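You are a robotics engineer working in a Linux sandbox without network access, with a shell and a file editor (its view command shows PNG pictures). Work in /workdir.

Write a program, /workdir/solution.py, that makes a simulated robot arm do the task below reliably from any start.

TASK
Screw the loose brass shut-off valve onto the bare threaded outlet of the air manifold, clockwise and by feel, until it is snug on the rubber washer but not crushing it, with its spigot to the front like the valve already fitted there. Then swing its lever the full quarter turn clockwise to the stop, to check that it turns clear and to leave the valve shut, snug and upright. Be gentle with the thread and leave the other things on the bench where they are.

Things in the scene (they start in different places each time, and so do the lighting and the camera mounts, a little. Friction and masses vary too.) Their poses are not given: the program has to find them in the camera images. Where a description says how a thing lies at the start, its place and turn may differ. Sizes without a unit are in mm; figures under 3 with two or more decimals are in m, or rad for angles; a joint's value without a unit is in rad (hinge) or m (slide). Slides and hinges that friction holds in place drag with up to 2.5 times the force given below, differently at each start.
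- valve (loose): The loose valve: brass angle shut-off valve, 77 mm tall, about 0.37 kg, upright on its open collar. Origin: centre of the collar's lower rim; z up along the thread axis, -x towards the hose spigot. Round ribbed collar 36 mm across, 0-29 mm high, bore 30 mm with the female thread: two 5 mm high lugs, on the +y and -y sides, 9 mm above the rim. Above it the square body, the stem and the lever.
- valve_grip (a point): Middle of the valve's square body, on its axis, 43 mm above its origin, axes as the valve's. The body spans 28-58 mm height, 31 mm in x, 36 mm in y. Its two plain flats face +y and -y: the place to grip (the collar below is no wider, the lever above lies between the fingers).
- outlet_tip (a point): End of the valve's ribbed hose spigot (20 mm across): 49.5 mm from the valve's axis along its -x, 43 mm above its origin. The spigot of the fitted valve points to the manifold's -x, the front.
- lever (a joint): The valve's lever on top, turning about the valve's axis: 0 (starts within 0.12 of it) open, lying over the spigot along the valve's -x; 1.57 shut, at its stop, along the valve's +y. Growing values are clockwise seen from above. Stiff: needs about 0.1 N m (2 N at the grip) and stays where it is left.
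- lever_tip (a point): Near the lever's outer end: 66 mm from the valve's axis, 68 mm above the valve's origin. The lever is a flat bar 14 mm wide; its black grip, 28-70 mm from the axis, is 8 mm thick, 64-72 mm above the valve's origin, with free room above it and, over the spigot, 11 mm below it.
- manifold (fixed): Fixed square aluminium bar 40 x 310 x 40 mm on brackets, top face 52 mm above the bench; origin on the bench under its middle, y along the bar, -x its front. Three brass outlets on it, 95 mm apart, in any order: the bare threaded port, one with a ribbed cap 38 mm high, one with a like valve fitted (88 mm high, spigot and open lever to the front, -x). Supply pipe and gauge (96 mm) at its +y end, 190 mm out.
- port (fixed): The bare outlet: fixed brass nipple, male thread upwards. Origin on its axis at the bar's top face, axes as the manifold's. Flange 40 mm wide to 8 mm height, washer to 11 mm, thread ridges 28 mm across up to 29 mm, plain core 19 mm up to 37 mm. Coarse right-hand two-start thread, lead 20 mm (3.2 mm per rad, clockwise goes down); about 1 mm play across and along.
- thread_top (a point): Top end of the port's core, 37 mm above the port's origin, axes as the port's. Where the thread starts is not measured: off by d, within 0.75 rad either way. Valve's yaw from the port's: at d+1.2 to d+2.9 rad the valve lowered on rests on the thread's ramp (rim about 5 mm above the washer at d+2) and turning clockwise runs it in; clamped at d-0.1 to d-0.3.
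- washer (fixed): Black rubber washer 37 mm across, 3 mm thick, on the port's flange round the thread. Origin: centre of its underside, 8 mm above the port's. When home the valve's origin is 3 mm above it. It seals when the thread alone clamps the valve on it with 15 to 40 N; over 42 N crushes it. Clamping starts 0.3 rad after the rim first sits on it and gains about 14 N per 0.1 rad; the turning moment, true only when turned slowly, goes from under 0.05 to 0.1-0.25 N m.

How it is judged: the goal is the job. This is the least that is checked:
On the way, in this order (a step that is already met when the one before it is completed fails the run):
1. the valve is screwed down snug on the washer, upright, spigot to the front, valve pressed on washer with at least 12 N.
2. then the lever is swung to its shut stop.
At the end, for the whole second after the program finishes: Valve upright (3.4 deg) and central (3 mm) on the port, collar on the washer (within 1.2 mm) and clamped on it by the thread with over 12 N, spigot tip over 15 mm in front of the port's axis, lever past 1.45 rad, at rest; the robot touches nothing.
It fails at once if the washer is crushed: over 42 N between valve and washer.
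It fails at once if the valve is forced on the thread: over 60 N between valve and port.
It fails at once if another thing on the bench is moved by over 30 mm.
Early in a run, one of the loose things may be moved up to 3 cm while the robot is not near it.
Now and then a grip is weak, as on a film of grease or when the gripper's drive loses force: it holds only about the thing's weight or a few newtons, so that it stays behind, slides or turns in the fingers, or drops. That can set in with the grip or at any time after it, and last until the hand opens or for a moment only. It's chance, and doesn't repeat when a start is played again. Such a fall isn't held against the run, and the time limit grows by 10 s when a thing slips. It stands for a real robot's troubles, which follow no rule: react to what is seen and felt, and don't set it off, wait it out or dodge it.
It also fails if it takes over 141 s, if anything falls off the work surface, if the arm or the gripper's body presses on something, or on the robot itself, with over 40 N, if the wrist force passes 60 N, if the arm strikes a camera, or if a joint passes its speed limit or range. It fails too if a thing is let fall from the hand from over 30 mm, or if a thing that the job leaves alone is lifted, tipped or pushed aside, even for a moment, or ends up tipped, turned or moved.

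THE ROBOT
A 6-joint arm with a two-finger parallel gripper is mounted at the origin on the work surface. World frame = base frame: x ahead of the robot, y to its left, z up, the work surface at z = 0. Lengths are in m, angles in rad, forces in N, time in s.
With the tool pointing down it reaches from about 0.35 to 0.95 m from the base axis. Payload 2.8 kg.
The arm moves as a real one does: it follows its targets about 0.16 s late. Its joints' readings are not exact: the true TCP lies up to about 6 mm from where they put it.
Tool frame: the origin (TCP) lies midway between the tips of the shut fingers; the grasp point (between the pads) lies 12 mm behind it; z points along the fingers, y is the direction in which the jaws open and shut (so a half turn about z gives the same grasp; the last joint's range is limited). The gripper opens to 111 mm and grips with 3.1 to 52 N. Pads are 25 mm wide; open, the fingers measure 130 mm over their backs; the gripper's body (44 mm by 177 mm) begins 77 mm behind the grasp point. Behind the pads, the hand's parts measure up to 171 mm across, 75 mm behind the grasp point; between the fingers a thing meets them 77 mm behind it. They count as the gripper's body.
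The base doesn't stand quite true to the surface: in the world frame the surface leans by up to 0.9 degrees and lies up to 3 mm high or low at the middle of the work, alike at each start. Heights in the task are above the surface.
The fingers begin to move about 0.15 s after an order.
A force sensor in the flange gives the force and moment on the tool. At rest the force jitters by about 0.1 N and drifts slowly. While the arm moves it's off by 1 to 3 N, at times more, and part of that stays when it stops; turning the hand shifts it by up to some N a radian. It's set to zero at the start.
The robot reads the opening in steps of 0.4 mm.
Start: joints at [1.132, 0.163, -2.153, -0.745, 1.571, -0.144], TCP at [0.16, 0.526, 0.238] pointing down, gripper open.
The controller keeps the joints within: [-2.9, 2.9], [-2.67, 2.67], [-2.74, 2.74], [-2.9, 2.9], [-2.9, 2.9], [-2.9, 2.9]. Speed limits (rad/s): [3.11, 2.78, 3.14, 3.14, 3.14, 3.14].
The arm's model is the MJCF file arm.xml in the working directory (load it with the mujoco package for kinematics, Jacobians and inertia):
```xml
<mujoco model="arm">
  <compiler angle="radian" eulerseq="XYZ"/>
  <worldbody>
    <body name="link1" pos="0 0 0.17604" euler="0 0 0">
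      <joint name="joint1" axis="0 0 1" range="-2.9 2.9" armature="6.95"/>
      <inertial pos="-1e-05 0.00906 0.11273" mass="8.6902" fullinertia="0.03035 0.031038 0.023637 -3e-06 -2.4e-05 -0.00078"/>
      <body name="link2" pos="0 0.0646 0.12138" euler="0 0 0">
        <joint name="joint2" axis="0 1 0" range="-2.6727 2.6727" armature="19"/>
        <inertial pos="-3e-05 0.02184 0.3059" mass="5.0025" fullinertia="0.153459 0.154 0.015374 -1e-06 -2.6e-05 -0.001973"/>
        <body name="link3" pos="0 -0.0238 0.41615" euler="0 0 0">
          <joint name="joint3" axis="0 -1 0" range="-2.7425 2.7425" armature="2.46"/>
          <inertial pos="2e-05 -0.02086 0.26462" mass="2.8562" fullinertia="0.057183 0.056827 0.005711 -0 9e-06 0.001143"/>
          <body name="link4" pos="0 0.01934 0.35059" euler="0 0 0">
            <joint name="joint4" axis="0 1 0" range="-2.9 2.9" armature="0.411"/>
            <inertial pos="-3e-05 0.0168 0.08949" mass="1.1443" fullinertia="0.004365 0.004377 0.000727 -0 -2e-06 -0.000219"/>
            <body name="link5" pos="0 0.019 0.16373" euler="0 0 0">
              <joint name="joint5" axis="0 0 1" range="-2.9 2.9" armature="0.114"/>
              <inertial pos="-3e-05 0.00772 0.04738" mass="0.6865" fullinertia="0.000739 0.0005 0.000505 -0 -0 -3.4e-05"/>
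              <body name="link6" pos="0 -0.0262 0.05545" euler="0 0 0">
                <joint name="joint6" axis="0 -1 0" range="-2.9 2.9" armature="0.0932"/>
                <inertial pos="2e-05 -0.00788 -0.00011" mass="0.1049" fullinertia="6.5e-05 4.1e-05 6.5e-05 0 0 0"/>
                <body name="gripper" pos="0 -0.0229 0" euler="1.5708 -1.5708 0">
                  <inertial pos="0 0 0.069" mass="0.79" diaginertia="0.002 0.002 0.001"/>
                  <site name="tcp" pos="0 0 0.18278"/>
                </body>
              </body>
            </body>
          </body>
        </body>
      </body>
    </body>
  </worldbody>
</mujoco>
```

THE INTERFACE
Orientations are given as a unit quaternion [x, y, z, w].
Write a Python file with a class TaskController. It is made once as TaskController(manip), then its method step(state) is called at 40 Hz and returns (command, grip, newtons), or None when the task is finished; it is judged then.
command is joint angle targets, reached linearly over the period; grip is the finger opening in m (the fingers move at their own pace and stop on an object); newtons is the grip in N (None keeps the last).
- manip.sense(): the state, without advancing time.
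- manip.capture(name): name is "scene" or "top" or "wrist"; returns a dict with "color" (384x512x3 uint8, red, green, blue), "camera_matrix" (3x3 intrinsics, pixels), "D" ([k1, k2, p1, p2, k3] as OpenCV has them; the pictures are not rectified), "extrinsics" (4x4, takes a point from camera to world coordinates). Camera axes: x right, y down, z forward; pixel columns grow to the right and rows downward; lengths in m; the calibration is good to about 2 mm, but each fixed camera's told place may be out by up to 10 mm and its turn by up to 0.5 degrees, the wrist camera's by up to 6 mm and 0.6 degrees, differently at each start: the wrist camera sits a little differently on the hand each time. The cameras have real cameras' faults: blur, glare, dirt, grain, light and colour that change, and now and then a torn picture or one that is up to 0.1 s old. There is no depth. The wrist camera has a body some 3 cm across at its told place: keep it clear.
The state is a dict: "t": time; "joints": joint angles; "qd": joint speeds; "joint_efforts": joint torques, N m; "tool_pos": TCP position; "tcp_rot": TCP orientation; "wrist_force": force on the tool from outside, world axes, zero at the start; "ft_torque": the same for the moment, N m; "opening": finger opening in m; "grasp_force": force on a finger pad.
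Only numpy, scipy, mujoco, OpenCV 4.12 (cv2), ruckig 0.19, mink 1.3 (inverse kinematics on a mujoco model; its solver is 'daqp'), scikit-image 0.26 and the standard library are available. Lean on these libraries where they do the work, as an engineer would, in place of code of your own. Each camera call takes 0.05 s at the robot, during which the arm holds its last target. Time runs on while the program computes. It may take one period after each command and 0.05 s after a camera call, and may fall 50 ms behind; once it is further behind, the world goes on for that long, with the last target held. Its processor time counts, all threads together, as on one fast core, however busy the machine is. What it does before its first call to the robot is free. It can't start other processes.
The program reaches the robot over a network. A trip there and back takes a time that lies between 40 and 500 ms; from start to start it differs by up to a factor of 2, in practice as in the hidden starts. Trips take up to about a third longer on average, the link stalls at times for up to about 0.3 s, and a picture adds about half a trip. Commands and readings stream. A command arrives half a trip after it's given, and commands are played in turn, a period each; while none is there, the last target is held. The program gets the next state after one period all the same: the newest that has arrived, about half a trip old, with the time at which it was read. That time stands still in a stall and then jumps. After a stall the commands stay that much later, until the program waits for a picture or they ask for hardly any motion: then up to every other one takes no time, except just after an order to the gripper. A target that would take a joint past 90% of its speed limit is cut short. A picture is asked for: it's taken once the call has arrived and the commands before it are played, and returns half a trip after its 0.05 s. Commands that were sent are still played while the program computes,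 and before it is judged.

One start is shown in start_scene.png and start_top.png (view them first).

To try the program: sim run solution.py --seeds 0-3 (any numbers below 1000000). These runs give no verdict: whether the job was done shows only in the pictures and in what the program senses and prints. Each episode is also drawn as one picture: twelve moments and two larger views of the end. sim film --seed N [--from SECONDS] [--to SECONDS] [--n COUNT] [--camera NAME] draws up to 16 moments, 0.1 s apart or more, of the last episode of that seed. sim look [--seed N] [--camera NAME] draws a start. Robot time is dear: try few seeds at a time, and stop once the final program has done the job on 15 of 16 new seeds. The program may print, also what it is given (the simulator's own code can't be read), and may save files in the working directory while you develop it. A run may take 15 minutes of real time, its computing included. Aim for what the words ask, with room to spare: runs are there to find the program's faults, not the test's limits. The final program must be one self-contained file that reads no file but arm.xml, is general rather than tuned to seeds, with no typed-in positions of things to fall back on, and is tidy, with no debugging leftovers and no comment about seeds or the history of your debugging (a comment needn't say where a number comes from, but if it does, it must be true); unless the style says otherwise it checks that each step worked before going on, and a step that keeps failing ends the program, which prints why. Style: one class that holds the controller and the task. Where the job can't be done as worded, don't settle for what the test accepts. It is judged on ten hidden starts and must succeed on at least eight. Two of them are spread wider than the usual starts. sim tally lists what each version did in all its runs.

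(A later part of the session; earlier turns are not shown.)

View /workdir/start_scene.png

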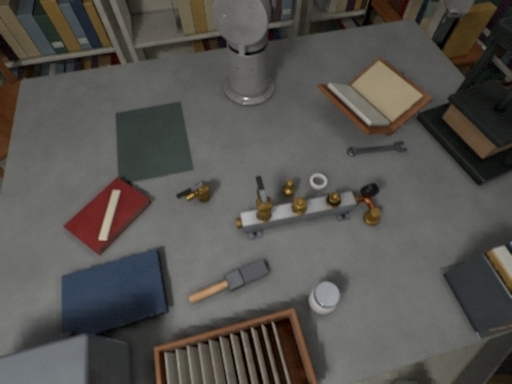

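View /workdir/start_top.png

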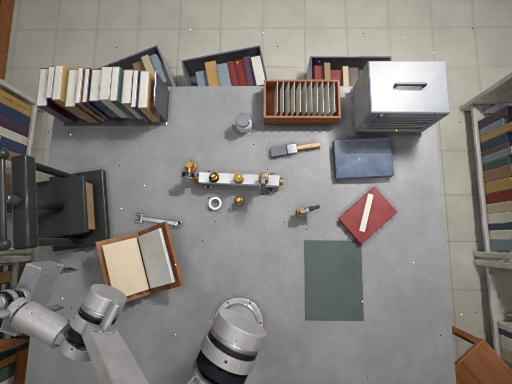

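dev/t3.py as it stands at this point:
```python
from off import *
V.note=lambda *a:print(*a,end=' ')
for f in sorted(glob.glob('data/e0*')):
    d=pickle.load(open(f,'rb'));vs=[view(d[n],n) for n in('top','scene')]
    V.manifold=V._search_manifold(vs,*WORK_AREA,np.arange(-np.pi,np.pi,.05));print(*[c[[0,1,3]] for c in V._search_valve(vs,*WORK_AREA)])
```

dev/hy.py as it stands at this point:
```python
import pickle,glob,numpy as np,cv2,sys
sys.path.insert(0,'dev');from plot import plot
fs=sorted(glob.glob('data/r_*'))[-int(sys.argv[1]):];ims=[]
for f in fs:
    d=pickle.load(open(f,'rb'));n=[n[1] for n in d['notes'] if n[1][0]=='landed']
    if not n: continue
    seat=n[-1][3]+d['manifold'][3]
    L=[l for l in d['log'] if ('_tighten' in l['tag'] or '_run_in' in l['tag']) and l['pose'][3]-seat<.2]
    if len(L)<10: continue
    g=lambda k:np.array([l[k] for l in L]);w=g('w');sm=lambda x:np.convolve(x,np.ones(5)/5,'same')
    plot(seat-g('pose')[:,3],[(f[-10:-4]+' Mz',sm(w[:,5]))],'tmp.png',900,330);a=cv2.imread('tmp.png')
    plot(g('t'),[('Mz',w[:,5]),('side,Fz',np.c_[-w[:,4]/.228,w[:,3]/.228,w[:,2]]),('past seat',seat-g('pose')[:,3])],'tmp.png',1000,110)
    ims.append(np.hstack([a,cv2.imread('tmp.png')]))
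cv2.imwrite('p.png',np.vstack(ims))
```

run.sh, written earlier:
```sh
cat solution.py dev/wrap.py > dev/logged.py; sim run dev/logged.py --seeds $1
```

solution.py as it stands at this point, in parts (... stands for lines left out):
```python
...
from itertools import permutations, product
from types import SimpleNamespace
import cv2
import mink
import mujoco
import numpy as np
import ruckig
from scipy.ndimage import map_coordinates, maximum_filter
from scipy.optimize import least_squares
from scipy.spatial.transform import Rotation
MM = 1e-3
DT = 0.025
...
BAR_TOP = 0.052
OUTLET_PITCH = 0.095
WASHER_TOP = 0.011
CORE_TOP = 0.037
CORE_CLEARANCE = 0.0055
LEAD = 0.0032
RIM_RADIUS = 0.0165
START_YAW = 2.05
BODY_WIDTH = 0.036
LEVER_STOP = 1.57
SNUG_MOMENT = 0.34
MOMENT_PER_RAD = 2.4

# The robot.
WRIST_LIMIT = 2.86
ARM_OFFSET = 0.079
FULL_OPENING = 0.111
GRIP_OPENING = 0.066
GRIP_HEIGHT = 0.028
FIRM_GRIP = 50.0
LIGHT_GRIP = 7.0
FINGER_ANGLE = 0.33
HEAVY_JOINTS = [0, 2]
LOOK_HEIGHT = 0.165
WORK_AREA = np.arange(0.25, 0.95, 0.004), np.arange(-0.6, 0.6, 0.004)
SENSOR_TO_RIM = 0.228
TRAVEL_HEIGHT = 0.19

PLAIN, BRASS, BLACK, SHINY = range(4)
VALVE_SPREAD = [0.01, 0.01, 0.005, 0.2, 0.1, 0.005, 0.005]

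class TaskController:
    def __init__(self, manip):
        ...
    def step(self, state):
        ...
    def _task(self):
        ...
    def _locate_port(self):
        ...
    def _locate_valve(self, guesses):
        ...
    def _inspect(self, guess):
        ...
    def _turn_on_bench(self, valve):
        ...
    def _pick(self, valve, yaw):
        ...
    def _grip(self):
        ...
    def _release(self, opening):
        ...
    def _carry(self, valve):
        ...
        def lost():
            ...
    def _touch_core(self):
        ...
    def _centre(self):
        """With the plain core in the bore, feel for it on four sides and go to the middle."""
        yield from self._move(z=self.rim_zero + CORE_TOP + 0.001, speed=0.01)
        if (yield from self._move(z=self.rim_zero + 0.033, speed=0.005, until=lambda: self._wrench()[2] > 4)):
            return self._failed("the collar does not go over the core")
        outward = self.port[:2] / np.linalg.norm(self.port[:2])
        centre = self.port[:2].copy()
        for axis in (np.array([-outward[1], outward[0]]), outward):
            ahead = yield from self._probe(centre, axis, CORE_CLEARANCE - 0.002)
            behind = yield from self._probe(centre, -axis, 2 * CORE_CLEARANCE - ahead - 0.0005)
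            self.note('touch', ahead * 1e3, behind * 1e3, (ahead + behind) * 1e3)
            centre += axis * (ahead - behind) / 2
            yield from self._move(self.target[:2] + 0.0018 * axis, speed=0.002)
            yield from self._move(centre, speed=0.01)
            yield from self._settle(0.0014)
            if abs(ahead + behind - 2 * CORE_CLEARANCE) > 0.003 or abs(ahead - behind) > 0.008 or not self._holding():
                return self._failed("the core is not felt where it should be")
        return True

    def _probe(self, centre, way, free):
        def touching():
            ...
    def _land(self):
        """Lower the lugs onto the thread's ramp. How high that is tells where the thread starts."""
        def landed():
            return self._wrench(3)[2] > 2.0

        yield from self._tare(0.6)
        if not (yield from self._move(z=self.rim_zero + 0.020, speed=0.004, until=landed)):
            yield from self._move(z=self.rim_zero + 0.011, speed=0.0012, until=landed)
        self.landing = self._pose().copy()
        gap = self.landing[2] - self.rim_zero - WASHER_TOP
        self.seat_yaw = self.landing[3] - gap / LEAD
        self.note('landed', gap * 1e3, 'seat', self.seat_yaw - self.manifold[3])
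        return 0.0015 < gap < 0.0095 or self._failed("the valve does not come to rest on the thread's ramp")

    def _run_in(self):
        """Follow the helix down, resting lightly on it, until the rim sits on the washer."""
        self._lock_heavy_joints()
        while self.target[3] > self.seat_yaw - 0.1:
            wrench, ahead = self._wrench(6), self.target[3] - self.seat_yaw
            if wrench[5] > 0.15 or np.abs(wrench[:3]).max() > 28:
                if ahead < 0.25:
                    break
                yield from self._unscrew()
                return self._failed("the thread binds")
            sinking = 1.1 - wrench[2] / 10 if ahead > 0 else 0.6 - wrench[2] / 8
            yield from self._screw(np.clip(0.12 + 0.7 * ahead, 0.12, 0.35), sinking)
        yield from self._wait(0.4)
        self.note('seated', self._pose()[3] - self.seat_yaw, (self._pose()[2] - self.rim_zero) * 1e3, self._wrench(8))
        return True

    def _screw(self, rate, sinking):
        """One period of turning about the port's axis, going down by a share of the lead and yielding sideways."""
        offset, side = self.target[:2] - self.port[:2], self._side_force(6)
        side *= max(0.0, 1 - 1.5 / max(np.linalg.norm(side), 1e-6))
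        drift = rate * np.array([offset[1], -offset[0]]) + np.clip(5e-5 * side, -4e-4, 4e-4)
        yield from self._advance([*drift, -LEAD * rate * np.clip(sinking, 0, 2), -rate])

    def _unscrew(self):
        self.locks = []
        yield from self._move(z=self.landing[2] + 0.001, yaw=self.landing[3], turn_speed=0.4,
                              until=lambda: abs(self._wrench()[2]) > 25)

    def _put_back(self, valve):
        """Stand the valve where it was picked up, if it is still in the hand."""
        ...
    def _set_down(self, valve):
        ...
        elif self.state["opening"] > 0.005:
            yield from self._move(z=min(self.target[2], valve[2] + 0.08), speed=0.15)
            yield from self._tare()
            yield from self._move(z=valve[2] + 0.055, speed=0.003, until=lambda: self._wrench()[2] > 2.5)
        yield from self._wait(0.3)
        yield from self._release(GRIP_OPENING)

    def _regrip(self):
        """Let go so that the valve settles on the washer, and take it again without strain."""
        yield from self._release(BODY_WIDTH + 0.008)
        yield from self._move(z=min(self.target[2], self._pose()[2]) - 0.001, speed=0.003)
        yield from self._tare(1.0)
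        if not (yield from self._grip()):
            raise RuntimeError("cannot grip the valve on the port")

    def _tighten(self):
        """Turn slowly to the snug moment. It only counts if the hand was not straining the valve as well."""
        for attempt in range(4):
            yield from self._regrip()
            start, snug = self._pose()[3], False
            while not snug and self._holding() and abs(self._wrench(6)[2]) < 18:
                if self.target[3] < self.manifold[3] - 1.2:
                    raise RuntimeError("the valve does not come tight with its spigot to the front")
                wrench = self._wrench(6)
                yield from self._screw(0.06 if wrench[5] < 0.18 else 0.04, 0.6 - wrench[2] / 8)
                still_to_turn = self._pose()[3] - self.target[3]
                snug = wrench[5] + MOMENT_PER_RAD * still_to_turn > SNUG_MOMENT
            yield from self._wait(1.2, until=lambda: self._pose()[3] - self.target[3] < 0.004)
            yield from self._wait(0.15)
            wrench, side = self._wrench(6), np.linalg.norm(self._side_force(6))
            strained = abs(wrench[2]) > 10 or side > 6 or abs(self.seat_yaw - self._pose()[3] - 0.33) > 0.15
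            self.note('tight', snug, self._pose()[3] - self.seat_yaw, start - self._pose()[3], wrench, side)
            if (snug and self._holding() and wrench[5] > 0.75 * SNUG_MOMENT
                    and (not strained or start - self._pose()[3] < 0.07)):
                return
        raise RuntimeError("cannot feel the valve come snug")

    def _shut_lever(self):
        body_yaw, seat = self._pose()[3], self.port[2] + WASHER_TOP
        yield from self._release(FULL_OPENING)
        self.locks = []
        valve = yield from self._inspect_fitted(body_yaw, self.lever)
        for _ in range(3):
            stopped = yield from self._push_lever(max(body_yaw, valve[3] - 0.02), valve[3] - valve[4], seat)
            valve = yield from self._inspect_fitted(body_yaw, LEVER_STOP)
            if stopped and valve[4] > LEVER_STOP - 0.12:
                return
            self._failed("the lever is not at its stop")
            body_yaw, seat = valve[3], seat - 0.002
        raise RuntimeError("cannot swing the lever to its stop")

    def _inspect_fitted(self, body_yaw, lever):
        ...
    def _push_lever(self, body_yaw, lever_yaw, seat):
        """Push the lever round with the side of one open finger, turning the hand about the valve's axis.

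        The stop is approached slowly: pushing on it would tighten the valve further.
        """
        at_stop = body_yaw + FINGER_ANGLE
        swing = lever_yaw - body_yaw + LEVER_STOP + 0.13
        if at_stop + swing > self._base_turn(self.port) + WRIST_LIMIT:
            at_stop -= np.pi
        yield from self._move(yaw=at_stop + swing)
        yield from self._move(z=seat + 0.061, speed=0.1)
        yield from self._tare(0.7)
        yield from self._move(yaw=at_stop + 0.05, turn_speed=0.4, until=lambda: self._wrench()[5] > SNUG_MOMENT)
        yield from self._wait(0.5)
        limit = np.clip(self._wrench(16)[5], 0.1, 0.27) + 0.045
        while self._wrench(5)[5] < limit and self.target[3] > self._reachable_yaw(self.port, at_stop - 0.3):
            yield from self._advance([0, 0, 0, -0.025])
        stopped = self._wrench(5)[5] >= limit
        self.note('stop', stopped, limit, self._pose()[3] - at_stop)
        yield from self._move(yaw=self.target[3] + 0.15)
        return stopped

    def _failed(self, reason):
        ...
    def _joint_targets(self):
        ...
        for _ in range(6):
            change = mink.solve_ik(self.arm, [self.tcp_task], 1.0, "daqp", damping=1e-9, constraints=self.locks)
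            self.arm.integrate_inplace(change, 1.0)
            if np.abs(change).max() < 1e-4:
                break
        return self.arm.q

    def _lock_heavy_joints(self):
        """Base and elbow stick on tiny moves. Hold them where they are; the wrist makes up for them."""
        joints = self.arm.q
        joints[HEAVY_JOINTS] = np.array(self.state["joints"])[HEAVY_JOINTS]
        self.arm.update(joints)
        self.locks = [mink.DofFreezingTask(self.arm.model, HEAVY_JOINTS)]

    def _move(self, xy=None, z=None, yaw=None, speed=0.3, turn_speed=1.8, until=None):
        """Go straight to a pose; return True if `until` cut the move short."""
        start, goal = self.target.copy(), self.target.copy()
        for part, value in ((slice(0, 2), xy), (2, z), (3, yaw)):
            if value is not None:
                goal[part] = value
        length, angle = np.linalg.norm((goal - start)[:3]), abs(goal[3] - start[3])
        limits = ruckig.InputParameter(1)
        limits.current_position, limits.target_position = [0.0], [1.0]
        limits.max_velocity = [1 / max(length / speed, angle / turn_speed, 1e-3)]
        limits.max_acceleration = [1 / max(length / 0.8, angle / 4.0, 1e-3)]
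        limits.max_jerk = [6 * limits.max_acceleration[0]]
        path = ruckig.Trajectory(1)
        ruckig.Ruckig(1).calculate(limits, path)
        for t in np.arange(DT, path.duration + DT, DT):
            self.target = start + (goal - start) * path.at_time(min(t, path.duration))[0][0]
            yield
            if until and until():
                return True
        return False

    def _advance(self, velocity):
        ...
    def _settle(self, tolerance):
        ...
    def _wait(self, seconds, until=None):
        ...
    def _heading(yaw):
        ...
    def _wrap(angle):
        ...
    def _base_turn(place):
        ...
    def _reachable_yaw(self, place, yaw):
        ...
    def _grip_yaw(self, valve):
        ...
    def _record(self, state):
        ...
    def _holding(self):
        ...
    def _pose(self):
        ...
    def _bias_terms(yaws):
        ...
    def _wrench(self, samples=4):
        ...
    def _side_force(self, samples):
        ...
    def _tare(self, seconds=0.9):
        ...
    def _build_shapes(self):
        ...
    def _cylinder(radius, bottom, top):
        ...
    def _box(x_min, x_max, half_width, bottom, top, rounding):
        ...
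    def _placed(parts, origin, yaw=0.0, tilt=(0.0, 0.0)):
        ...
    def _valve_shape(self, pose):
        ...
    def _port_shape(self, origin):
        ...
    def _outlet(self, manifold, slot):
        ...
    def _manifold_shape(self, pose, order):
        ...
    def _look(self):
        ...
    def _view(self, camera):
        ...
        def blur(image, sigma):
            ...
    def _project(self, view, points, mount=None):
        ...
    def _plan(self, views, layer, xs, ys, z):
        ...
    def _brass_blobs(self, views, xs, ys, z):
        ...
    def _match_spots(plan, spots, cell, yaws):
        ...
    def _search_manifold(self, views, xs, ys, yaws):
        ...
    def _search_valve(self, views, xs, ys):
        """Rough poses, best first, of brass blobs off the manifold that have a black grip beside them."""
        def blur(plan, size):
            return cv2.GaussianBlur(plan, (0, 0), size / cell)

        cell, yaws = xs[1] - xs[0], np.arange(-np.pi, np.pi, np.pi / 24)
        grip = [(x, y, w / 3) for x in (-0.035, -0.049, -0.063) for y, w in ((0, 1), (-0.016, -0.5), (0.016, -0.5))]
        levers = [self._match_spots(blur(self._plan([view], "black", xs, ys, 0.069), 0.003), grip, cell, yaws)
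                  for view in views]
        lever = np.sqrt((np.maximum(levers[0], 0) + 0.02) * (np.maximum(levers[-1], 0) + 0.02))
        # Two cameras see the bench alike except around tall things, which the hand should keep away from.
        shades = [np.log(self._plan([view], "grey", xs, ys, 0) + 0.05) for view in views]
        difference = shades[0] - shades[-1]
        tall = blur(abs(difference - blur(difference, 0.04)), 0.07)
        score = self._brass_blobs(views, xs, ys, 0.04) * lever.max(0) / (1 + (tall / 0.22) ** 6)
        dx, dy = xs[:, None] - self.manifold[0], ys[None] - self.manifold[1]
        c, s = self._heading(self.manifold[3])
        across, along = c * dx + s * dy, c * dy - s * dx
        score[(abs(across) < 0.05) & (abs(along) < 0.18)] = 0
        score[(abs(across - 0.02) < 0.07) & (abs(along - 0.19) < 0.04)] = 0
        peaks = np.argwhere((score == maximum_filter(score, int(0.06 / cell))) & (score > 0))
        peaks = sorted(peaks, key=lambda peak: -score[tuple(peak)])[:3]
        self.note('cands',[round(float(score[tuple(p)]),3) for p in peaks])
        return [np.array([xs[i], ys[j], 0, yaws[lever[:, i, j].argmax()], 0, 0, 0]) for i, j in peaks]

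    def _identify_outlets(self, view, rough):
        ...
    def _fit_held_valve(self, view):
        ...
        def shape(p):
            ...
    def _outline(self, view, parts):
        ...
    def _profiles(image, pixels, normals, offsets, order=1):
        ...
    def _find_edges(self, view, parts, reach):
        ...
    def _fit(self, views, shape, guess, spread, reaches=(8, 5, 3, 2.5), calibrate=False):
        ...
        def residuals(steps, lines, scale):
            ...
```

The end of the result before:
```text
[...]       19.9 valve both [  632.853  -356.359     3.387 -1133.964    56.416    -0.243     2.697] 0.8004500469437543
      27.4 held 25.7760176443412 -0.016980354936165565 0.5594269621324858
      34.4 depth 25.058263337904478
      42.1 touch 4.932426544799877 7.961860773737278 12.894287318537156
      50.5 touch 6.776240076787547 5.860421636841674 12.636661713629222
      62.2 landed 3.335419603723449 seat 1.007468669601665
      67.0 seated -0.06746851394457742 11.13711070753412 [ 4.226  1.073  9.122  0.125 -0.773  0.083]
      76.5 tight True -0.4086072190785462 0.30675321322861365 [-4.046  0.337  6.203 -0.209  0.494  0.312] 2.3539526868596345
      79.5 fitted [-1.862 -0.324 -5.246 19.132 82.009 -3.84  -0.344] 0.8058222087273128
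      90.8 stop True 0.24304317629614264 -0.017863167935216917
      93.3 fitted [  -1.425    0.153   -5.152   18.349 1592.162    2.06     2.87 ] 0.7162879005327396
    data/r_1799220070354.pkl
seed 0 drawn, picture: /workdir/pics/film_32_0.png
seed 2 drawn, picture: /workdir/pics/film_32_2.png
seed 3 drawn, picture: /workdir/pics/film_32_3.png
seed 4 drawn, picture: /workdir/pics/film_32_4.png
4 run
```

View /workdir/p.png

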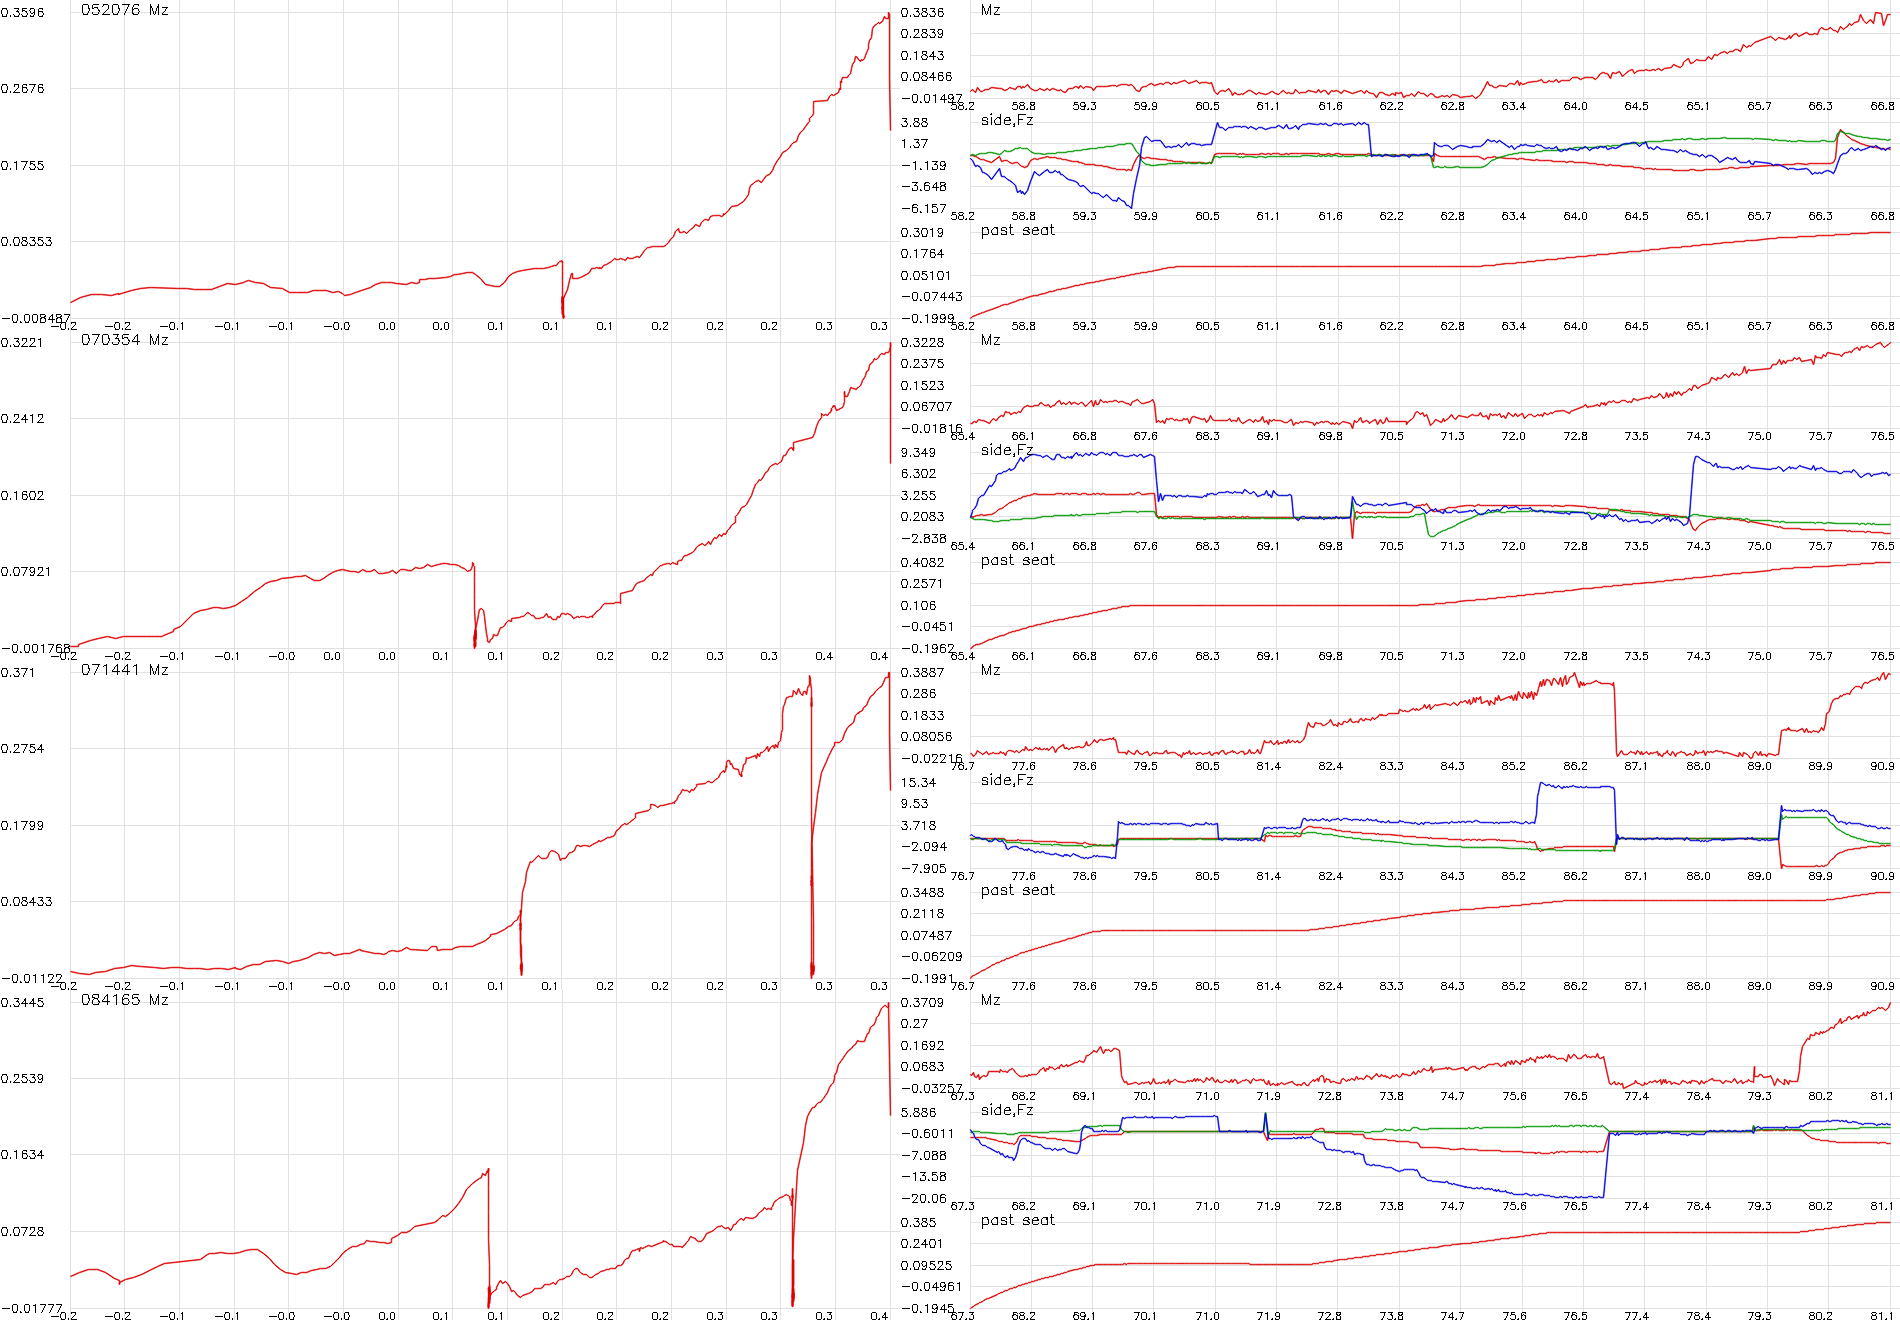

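```bash
cd /workdir; python - <<'EOF'
s=open('solution.py').read()
def rep(a,b):
    global s
    assert a in s,a
    s=s.replace(a,b)
def between(a,b,new):
    global s
    i=s.index(a);j=s.index(b,i);s=s[:i]+new+s[j:]
between("    def _lock_heavy_joints","    def _move(",'''    def _lock(self, joints):
        """Hold joints where they are and let the others make up for them: the big ones stick and jump on tiny moves."""
        angles = self.arm.q
        angles[joints] = np.array(self.state["joints"])[joints]
        self.arm.update(angles)
        self.locks = [mink.DofFreezingTask(self.arm.model, joints)] if joints else []

''')
rep("self._lock_heavy_joints()","self._lock([0, 2])")
rep("HEAVY_JOINTS = [0, 2]\n","")
rep('''    def _unscrew(self):
        self.locks = []''','''    def _unscrew(self):
        self._lock([])''')
rep('''FULL_OPENING)
        self.locks = []''','''FULL_OPENING)
        self._lock([])''')
between("    def _regrip(self):","    def _shut_lever",'''    def _regrip(self):
        """Let go so that the valve settles on the washer, and take it again without strain."""
        yield from self._release(BODY_WIDTH + 0.008)
        yield from self._wait(0.5)
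        self._lock([0, 1, 2, 3])
        self.target[:3] = self._pose()[:3]
        yield from self._tare(0.5)
        if not (yield from self._grip()):
            raise RuntimeError("cannot grip the valve on the port")

    def _clamp_moment(self):
        """The turning moment, less the washer friction that the hand's own pressing adds."""
        wrench = self._wrench(6)
        return wrench[5] - MOMENT_PER_PRESS * wrench[2]

    def _tighten(self):
        """Turn slowly to the snug moment. It only counts if the hand was not straining the valve as well."""
        for _ in range(5):
            yield from self._regrip()
            start, snug = self._pose()[3], False
            while not snug and self._holding() and abs(self._wrench(6)[2]) < 14:
                if self.target[3] < self.manifold[3] - 1.2:
                    raise RuntimeError("the valve does not come tight with its spigot to the front")
                yield from self._screw(0.06 if self._clamp_moment() < 0.18 else 0.04, 0)
                still_to_turn = self._pose()[3] - self.target[3]
                snug = self._clamp_moment() + MOMENT_PER_RAD * still_to_turn > SNUG_MOMENT
            yield from self._wait(1.2, until=lambda: self._pose()[3] - self.target[3] < 0.004)
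            yield from self._wait(0.15)
            strained = (abs(self._wrench(6)[2]) > 10 or np.linalg.norm(self._side_force(6)) > 6
                        or abs(self.seat_yaw - self._pose()[3] - 0.35) > 0.15)
            self.note('tight', snug, self._pose()[3] - self.seat_yaw, start - self._pose()[3], self._clamp_moment(), self._wrench(6)[2], self._side_force(6))
            if (snug and self._holding() and self._clamp_moment() > 0.8 * SNUG_MOMENT
                    and (not strained or start - self._pose()[3] < 0.07)):
                return
        raise RuntimeError("cannot feel the valve come snug")

''')
rep("MOMENT_PER_RAD = 2.4\n","MOMENT_PER_RAD = 2.4\nMOMENT_PER_PRESS = 0.005\n")
rep("(abs(across - 0.02) < 0.07) & (abs(along - 0.19) < 0.04)","(abs(across - 0.025) < 0.08) & (abs(along - 0.19) < 0.055)")
rep("np.arange(-0.6, 0.6, 0.004)","np.arange(-0.54, 0.54, 0.004)")
rep("lever.max(0) / (1 + (tall / 0.22) ** 6)","lever.max(0) / (1 + (tall / 0.22) ** 6)")
rep("CORE_CLEARANCE - 0.002)","CORE_CLEARANCE - 0.0015)")
rep("2 * CORE_CLEARANCE - ahead - 0.0005","2 * CORE_CLEARANCE - ahead")
rep("abs(ahead + behind - 2 * CORE_CLEARANCE) > 0.003","not 0.008 < ahead + behind < 0.016")
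rep("self.rim_zero + 0.020, speed=0.004","self.rim_zero + 0.020, speed=0.005")
rep("speed=0.0012","speed=0.0014")
rep("at_stop + 0.05, turn_speed=0.4","at_stop + 0.05, turn_speed=0.5")
rep("        self.note('cands',[round(float(score[tuple(p)]),3) for p in peaks])\n","        if len(views) > 1: self.note('cands',[round(float(score[tuple(p)]),3) for p in peaks])\n")
open('solution.py','w').write(s)
EOF
python dev/t3.py; sh run.sh 2,3,6,8; python dev/hy.py 4
```

View /workdir/p.png

```text
cands [0.291, 0.072, 0.043] [ 0.54 -0.16 -0.13] [0.79 0.34 1.57] [ 0.4  -0.06  2.62]
cands [0.223, 0.057, 0.047] [ 0.5  -0.18 -3.14] [ 0.41 -0.04  1.18] [0.51 0.14 2.36]
cands [0.409, 0.054, 0.054] [ 0.55 -0.32  2.23] [0.55 0.22 2.36] [ 0.46 -0.05  0.65]
cands [0.1, 0.058, 0.055] [ 0.55 -0.27 -0.13] [0.77 0.35 2.09] [0.37 0.02 2.62]
cands [0.331, 0.14, 0.043] [ 0.61 -0.34 -1.05] [ 0.43  0.01 -3.14] [ 0.79  0.34 -1.18]
cands [0.293, 0.064, 0.057] [ 0.44 -0.35  0.79] [ 0.78  0.34 -1.96] [0.49 0.53 3.01]
cands [0.374, 0.067, 0.058] [ 0.45 -0.38 -0.65] [ 0.47 -0.05  0.13] [ 0.95  0.14 -1.57]
cands [0.25, 0.066, 0.043] [ 0.51 -0.2   0.79] [ 0.78  0.35 -1.96] [0.27 0.26 1.18]
cands [0.119, 0.047, 0.045] [ 0.5  -0.37  0.65] [ 0.41 -0.05 -3.01] [0.79 0.33 1.96]
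cands [0.13, 0.097, 0.084] [ 0.59 -0.16  1.18] [0.79 0.35 1.57] [ 0.42 -0.02  2.49]
cands [0.145, 0.051, 0.03] [ 0.43 -0.36  0.13] [ 0.44 -0.08 -3.01] [0.77 0.34 1.96]
cands [0.262, 0.09, 0.07] [ 0.54 -0.18 -1.05] [ 0.78  0.35 -1.96] [ 0.41 -0.01 -1.57]
cands [0.245, 0.049, 0.041] [ 0.61 -0.19  0.13] [ 0.51  0.37 -2.62] [ 0.4  -0.04 -1.18]
cands [0.36, 0.042, 0.033] [ 0.44 -0.2   0.39] [ 0.44 -0.03  2.23] [ 0.95  0.14 -1.57]
seed 2: ran (96.22 s, 0.87 s of it while the program computed)
  peaks (forces smoothed over 0.04 s; joint_speed as a share of its limit): {'wrist_N': 26.72, 'joint_speed': 0.58}
  printed:
       0.0 cands [0.254, 0.059, 0.051]
      13.4 port [572.08  211.731  51.104] [  1.306  -4.149  -0.642   1.488 -10.196  -9.999] 0.7105662584192078
      17.6 valve far [(array([  512.685,  -183.817,     1.421, -3013.982]), 0.67), (array([ 409.73 ,  -80.704,    1.858, 2482.775]), 0.11)]
      20.1 valve both [  512.867  -184.21      2.414 -3004.665    48.002    -6.841    -7.133] 0.7160560668772096
      28.9 held 30.23770952125482 -0.010529469432491537 0.4943538695942489
      35.5 depth 25.83623085150564
      43.2 touch 5.955214198931903 6.837262478162568 12.792476677094472
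      51.3 touch 7.172418086425271 5.628034255262957 12.800452341688228
      60.0 landed 5.538092168734629 seat 0.31965624613253363
      66.8 seated -0.06601996940436425 11.120583750120705 [-1.021  1.474 -2.523  0.239  0.257  0.108]
      75.1 tight False -0.37760587657321143 0.27518247723439626 0.3294211315013858 -22.381789727153443 [0.807 2.365]
      79.6 tight True -0.42626900282680824 0.04814404247373222 0.46398350006805944 -1.9445532772397558 [-1.523 -5.018]
      82.5 fitted [-1.648 -0.163 -1.863 17.224 60.049 -3.38  -1.502] 0.6517657006980749
      92.0 stop True 0.24509453601679204 0.00970792415669991
      94.5 fitted [  -3.613   -0.833   -8.463   -1.264 1545.713   -1.096   -1.981] 0.6607926084443918
    data/r_1799220261916.pkl
seed 3: ran (102.23 s, 0.96 s of it while the program computed)
  peaks (forces smoothed over 0.04 s; joint_speed as a share of its limit): {'wrist_N': 15.19, 'joint_speed': 0.57}
  printed:
       0.0 cands [0.413, 0.062, 0.054]
      13.1 port [607.759  95.965  55.215] [-0.953  0.63   0.549  5.339  5.463  0.844] 0.7304953356142478
      16.4 valve far [(array([ 573.837, -336.83 ,    4.632, 2300.807]), 0.64)]
      18.9 valve both [ 574.287 -335.988    9.147 2314.359   44.657   -7.153   -2.468] 0.6832843194356375
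      30.8 valve far [(array([ 572.006, -337.157,    0.088, 1737.39 ]), 0.68)]
      33.2 valve both [ 573.882 -336.609    8.732 1753.17    57.037   -9.895   -0.126] 0.6892264480277661
      40.5 held 29.126079841492515 0.016127293989910807 0.49073001360725704
      46.6 depth 26.52955843113363
      54.2 touch 6.823381934279397 5.273679597111305 12.097061531390702
      61.5 touch 5.469409393901066 7.0549835544951724 12.524392948396239
      71.8 landed 3.447451706558715 seat 0.9729935717620418
      76.8 seated -0.06908751750422093 11.329869127139542 [-1.255 -1.937 -4.758 -0.491  0.288  0.032]
      83.9 tight True -0.29616099209709024 0.19445971619521485 0.3016181141074163 9.058156299086372 [-1.463 -4.598]
      86.7 fitted [-1.078 -0.207 -5.669 21.318 79.427 -2.348 -0.487] 0.642164056207889
      98.1 stop True 0.2528098960659028 -0.03993714883016919
     100.5 fitted [  -0.919    0.7     -3.664   13.677 1597.238    3.476    1.61 ] 0.6091994952127625
    data/r_1799220242474.pkl
seed 6: ran (97.07 s, 0.87 s of it while the program computed)
  peaks (forces smoothed over 0.04 s; joint_speed as a share of its limit): {'wrist_N': 15.61, 'joint_speed': 0.6}
  printed:
       0.0 cands [0.25, 0.086, 0.073]
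      13.8 port [619.472 108.784  57.728] [-0.163 -1.182  0.497  0.087 -4.822  0.234] 0.5281587748596455
      17.4 valve far [(array([ 531.383, -206.711,    5.328,  745.084]), 0.62), (array([  590.087,  -162.552,    -0.61 , -1202.118]), 0.12)]
      19.9 valve both [ 532.04  -207.529    9.523  751.907   20.344   -4.933    2.336] 0.6274351055513252
      26.6 held 32.29871188692895 -0.06484996888931852 0.4326443604802488
      32.3 depth 29.633407111021636
      39.2 touch 4.332296992108805 8.467720903553689 12.800017895662492
      47.5 touch 6.936686959076766 5.817005809371593 12.75369276844836
      55.2 landed 7.388861132899073 seat -0.2586935386880746
      63.6 seated -0.056590570047040434 10.743558042852111 [ 4.903 -3.25  17.477 -0.64  -0.913  0.099]
      72.7 tight True -0.42066231421696576 0.31814942512338973 0.3408731432285882 -3.6853742038260946 [12.085 -0.854]
      76.3 tight False -0.43560475190586156 0.013902991507071305 0.3419522679998335 -0.7598447891798782 [ 0.268 -0.943]
      80.5 tight True -0.48677294639451196 0.048771432541305004 0.4181974471470672 -3.871823796505426 [ 3.641 -0.03 ]
      83.3 fitted [-2.233  1.258 -3.302 42.985 28.819 -0.82  -1.529] 0.711962779785458
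      92.9 stop True 0.18571121576404048 0.011189099093083021
      95.4 fitted [  -4.178    1.617  -10.003    4.661 1549.278    0.017   -4.492] 0.6233599237436543
    data/r_1799220259603.pkl
seed 8: ran (86.31 s, 0.88 s of it while the program computed)
  peaks (forces smoothed over 0.04 s; joint_speed as a share of its limit): {'wrist_N': 10.24, 'joint_speed': 0.61}
  printed:
       0.0 cands [0.117, 0.048, 0.046]
      13.5 port [539.13  180.323  52.306] [  4.474  -2.208   0.087   0.495 -11.54   -8.911] 0.6938125197026601
      16.9 valve far [(array([ 502.587, -355.391,    3.133,  877.588]), 0.71)]
      19.6 valve both [ 503.706 -357.04     9.511  882.019   45.082   -4.197    1.25 ] 0.6031651302696639
      27.1 held 30.902233587236033 0.017440916821785987 0.543770290819844
      33.1 depth 27.841898314683323
      40.7 touch 7.2453634329598335 4.437128521871248 11.682491954831082
      47.3 touch 4.62081670591377 7.464280540586555 12.085097246500325
      54.6 landed 7.669721174455062 seat -0.3463906924595095
      63.4 seated -0.06858272066045462 11.345507993802018 [-4.38   0.318  4.894  0.137  1.066  0.073]
      69.9 tight True -0.2821253351291003 0.17949042608946714 0.34276653370438825 -2.204398255387345 [-3.031  1.369]
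      72.8 fitted [-0.795  1.246 -2.911  7.816 36.136 -2.204  2.051] 0.7372986595822429
      82.2 stop True 0.20827144565709005 0.012051887018301899
      84.7 fitted [  -1.782    1.023   -7.012    0.787 1543.35     0.636   -1.902] 0.6281235845763415
    data/r_1799220245306.pkl
seed 2 drawn, picture: /workdir/pics/film_36_2.png
seed 3 drawn, picture: /workdir/pics/film_36_3.png
seed 6 drawn, picture: /workdir/pics/film_36_6.png
seed 8 drawn, picture: /workdir/pics/film_36_8.png
4 run
```

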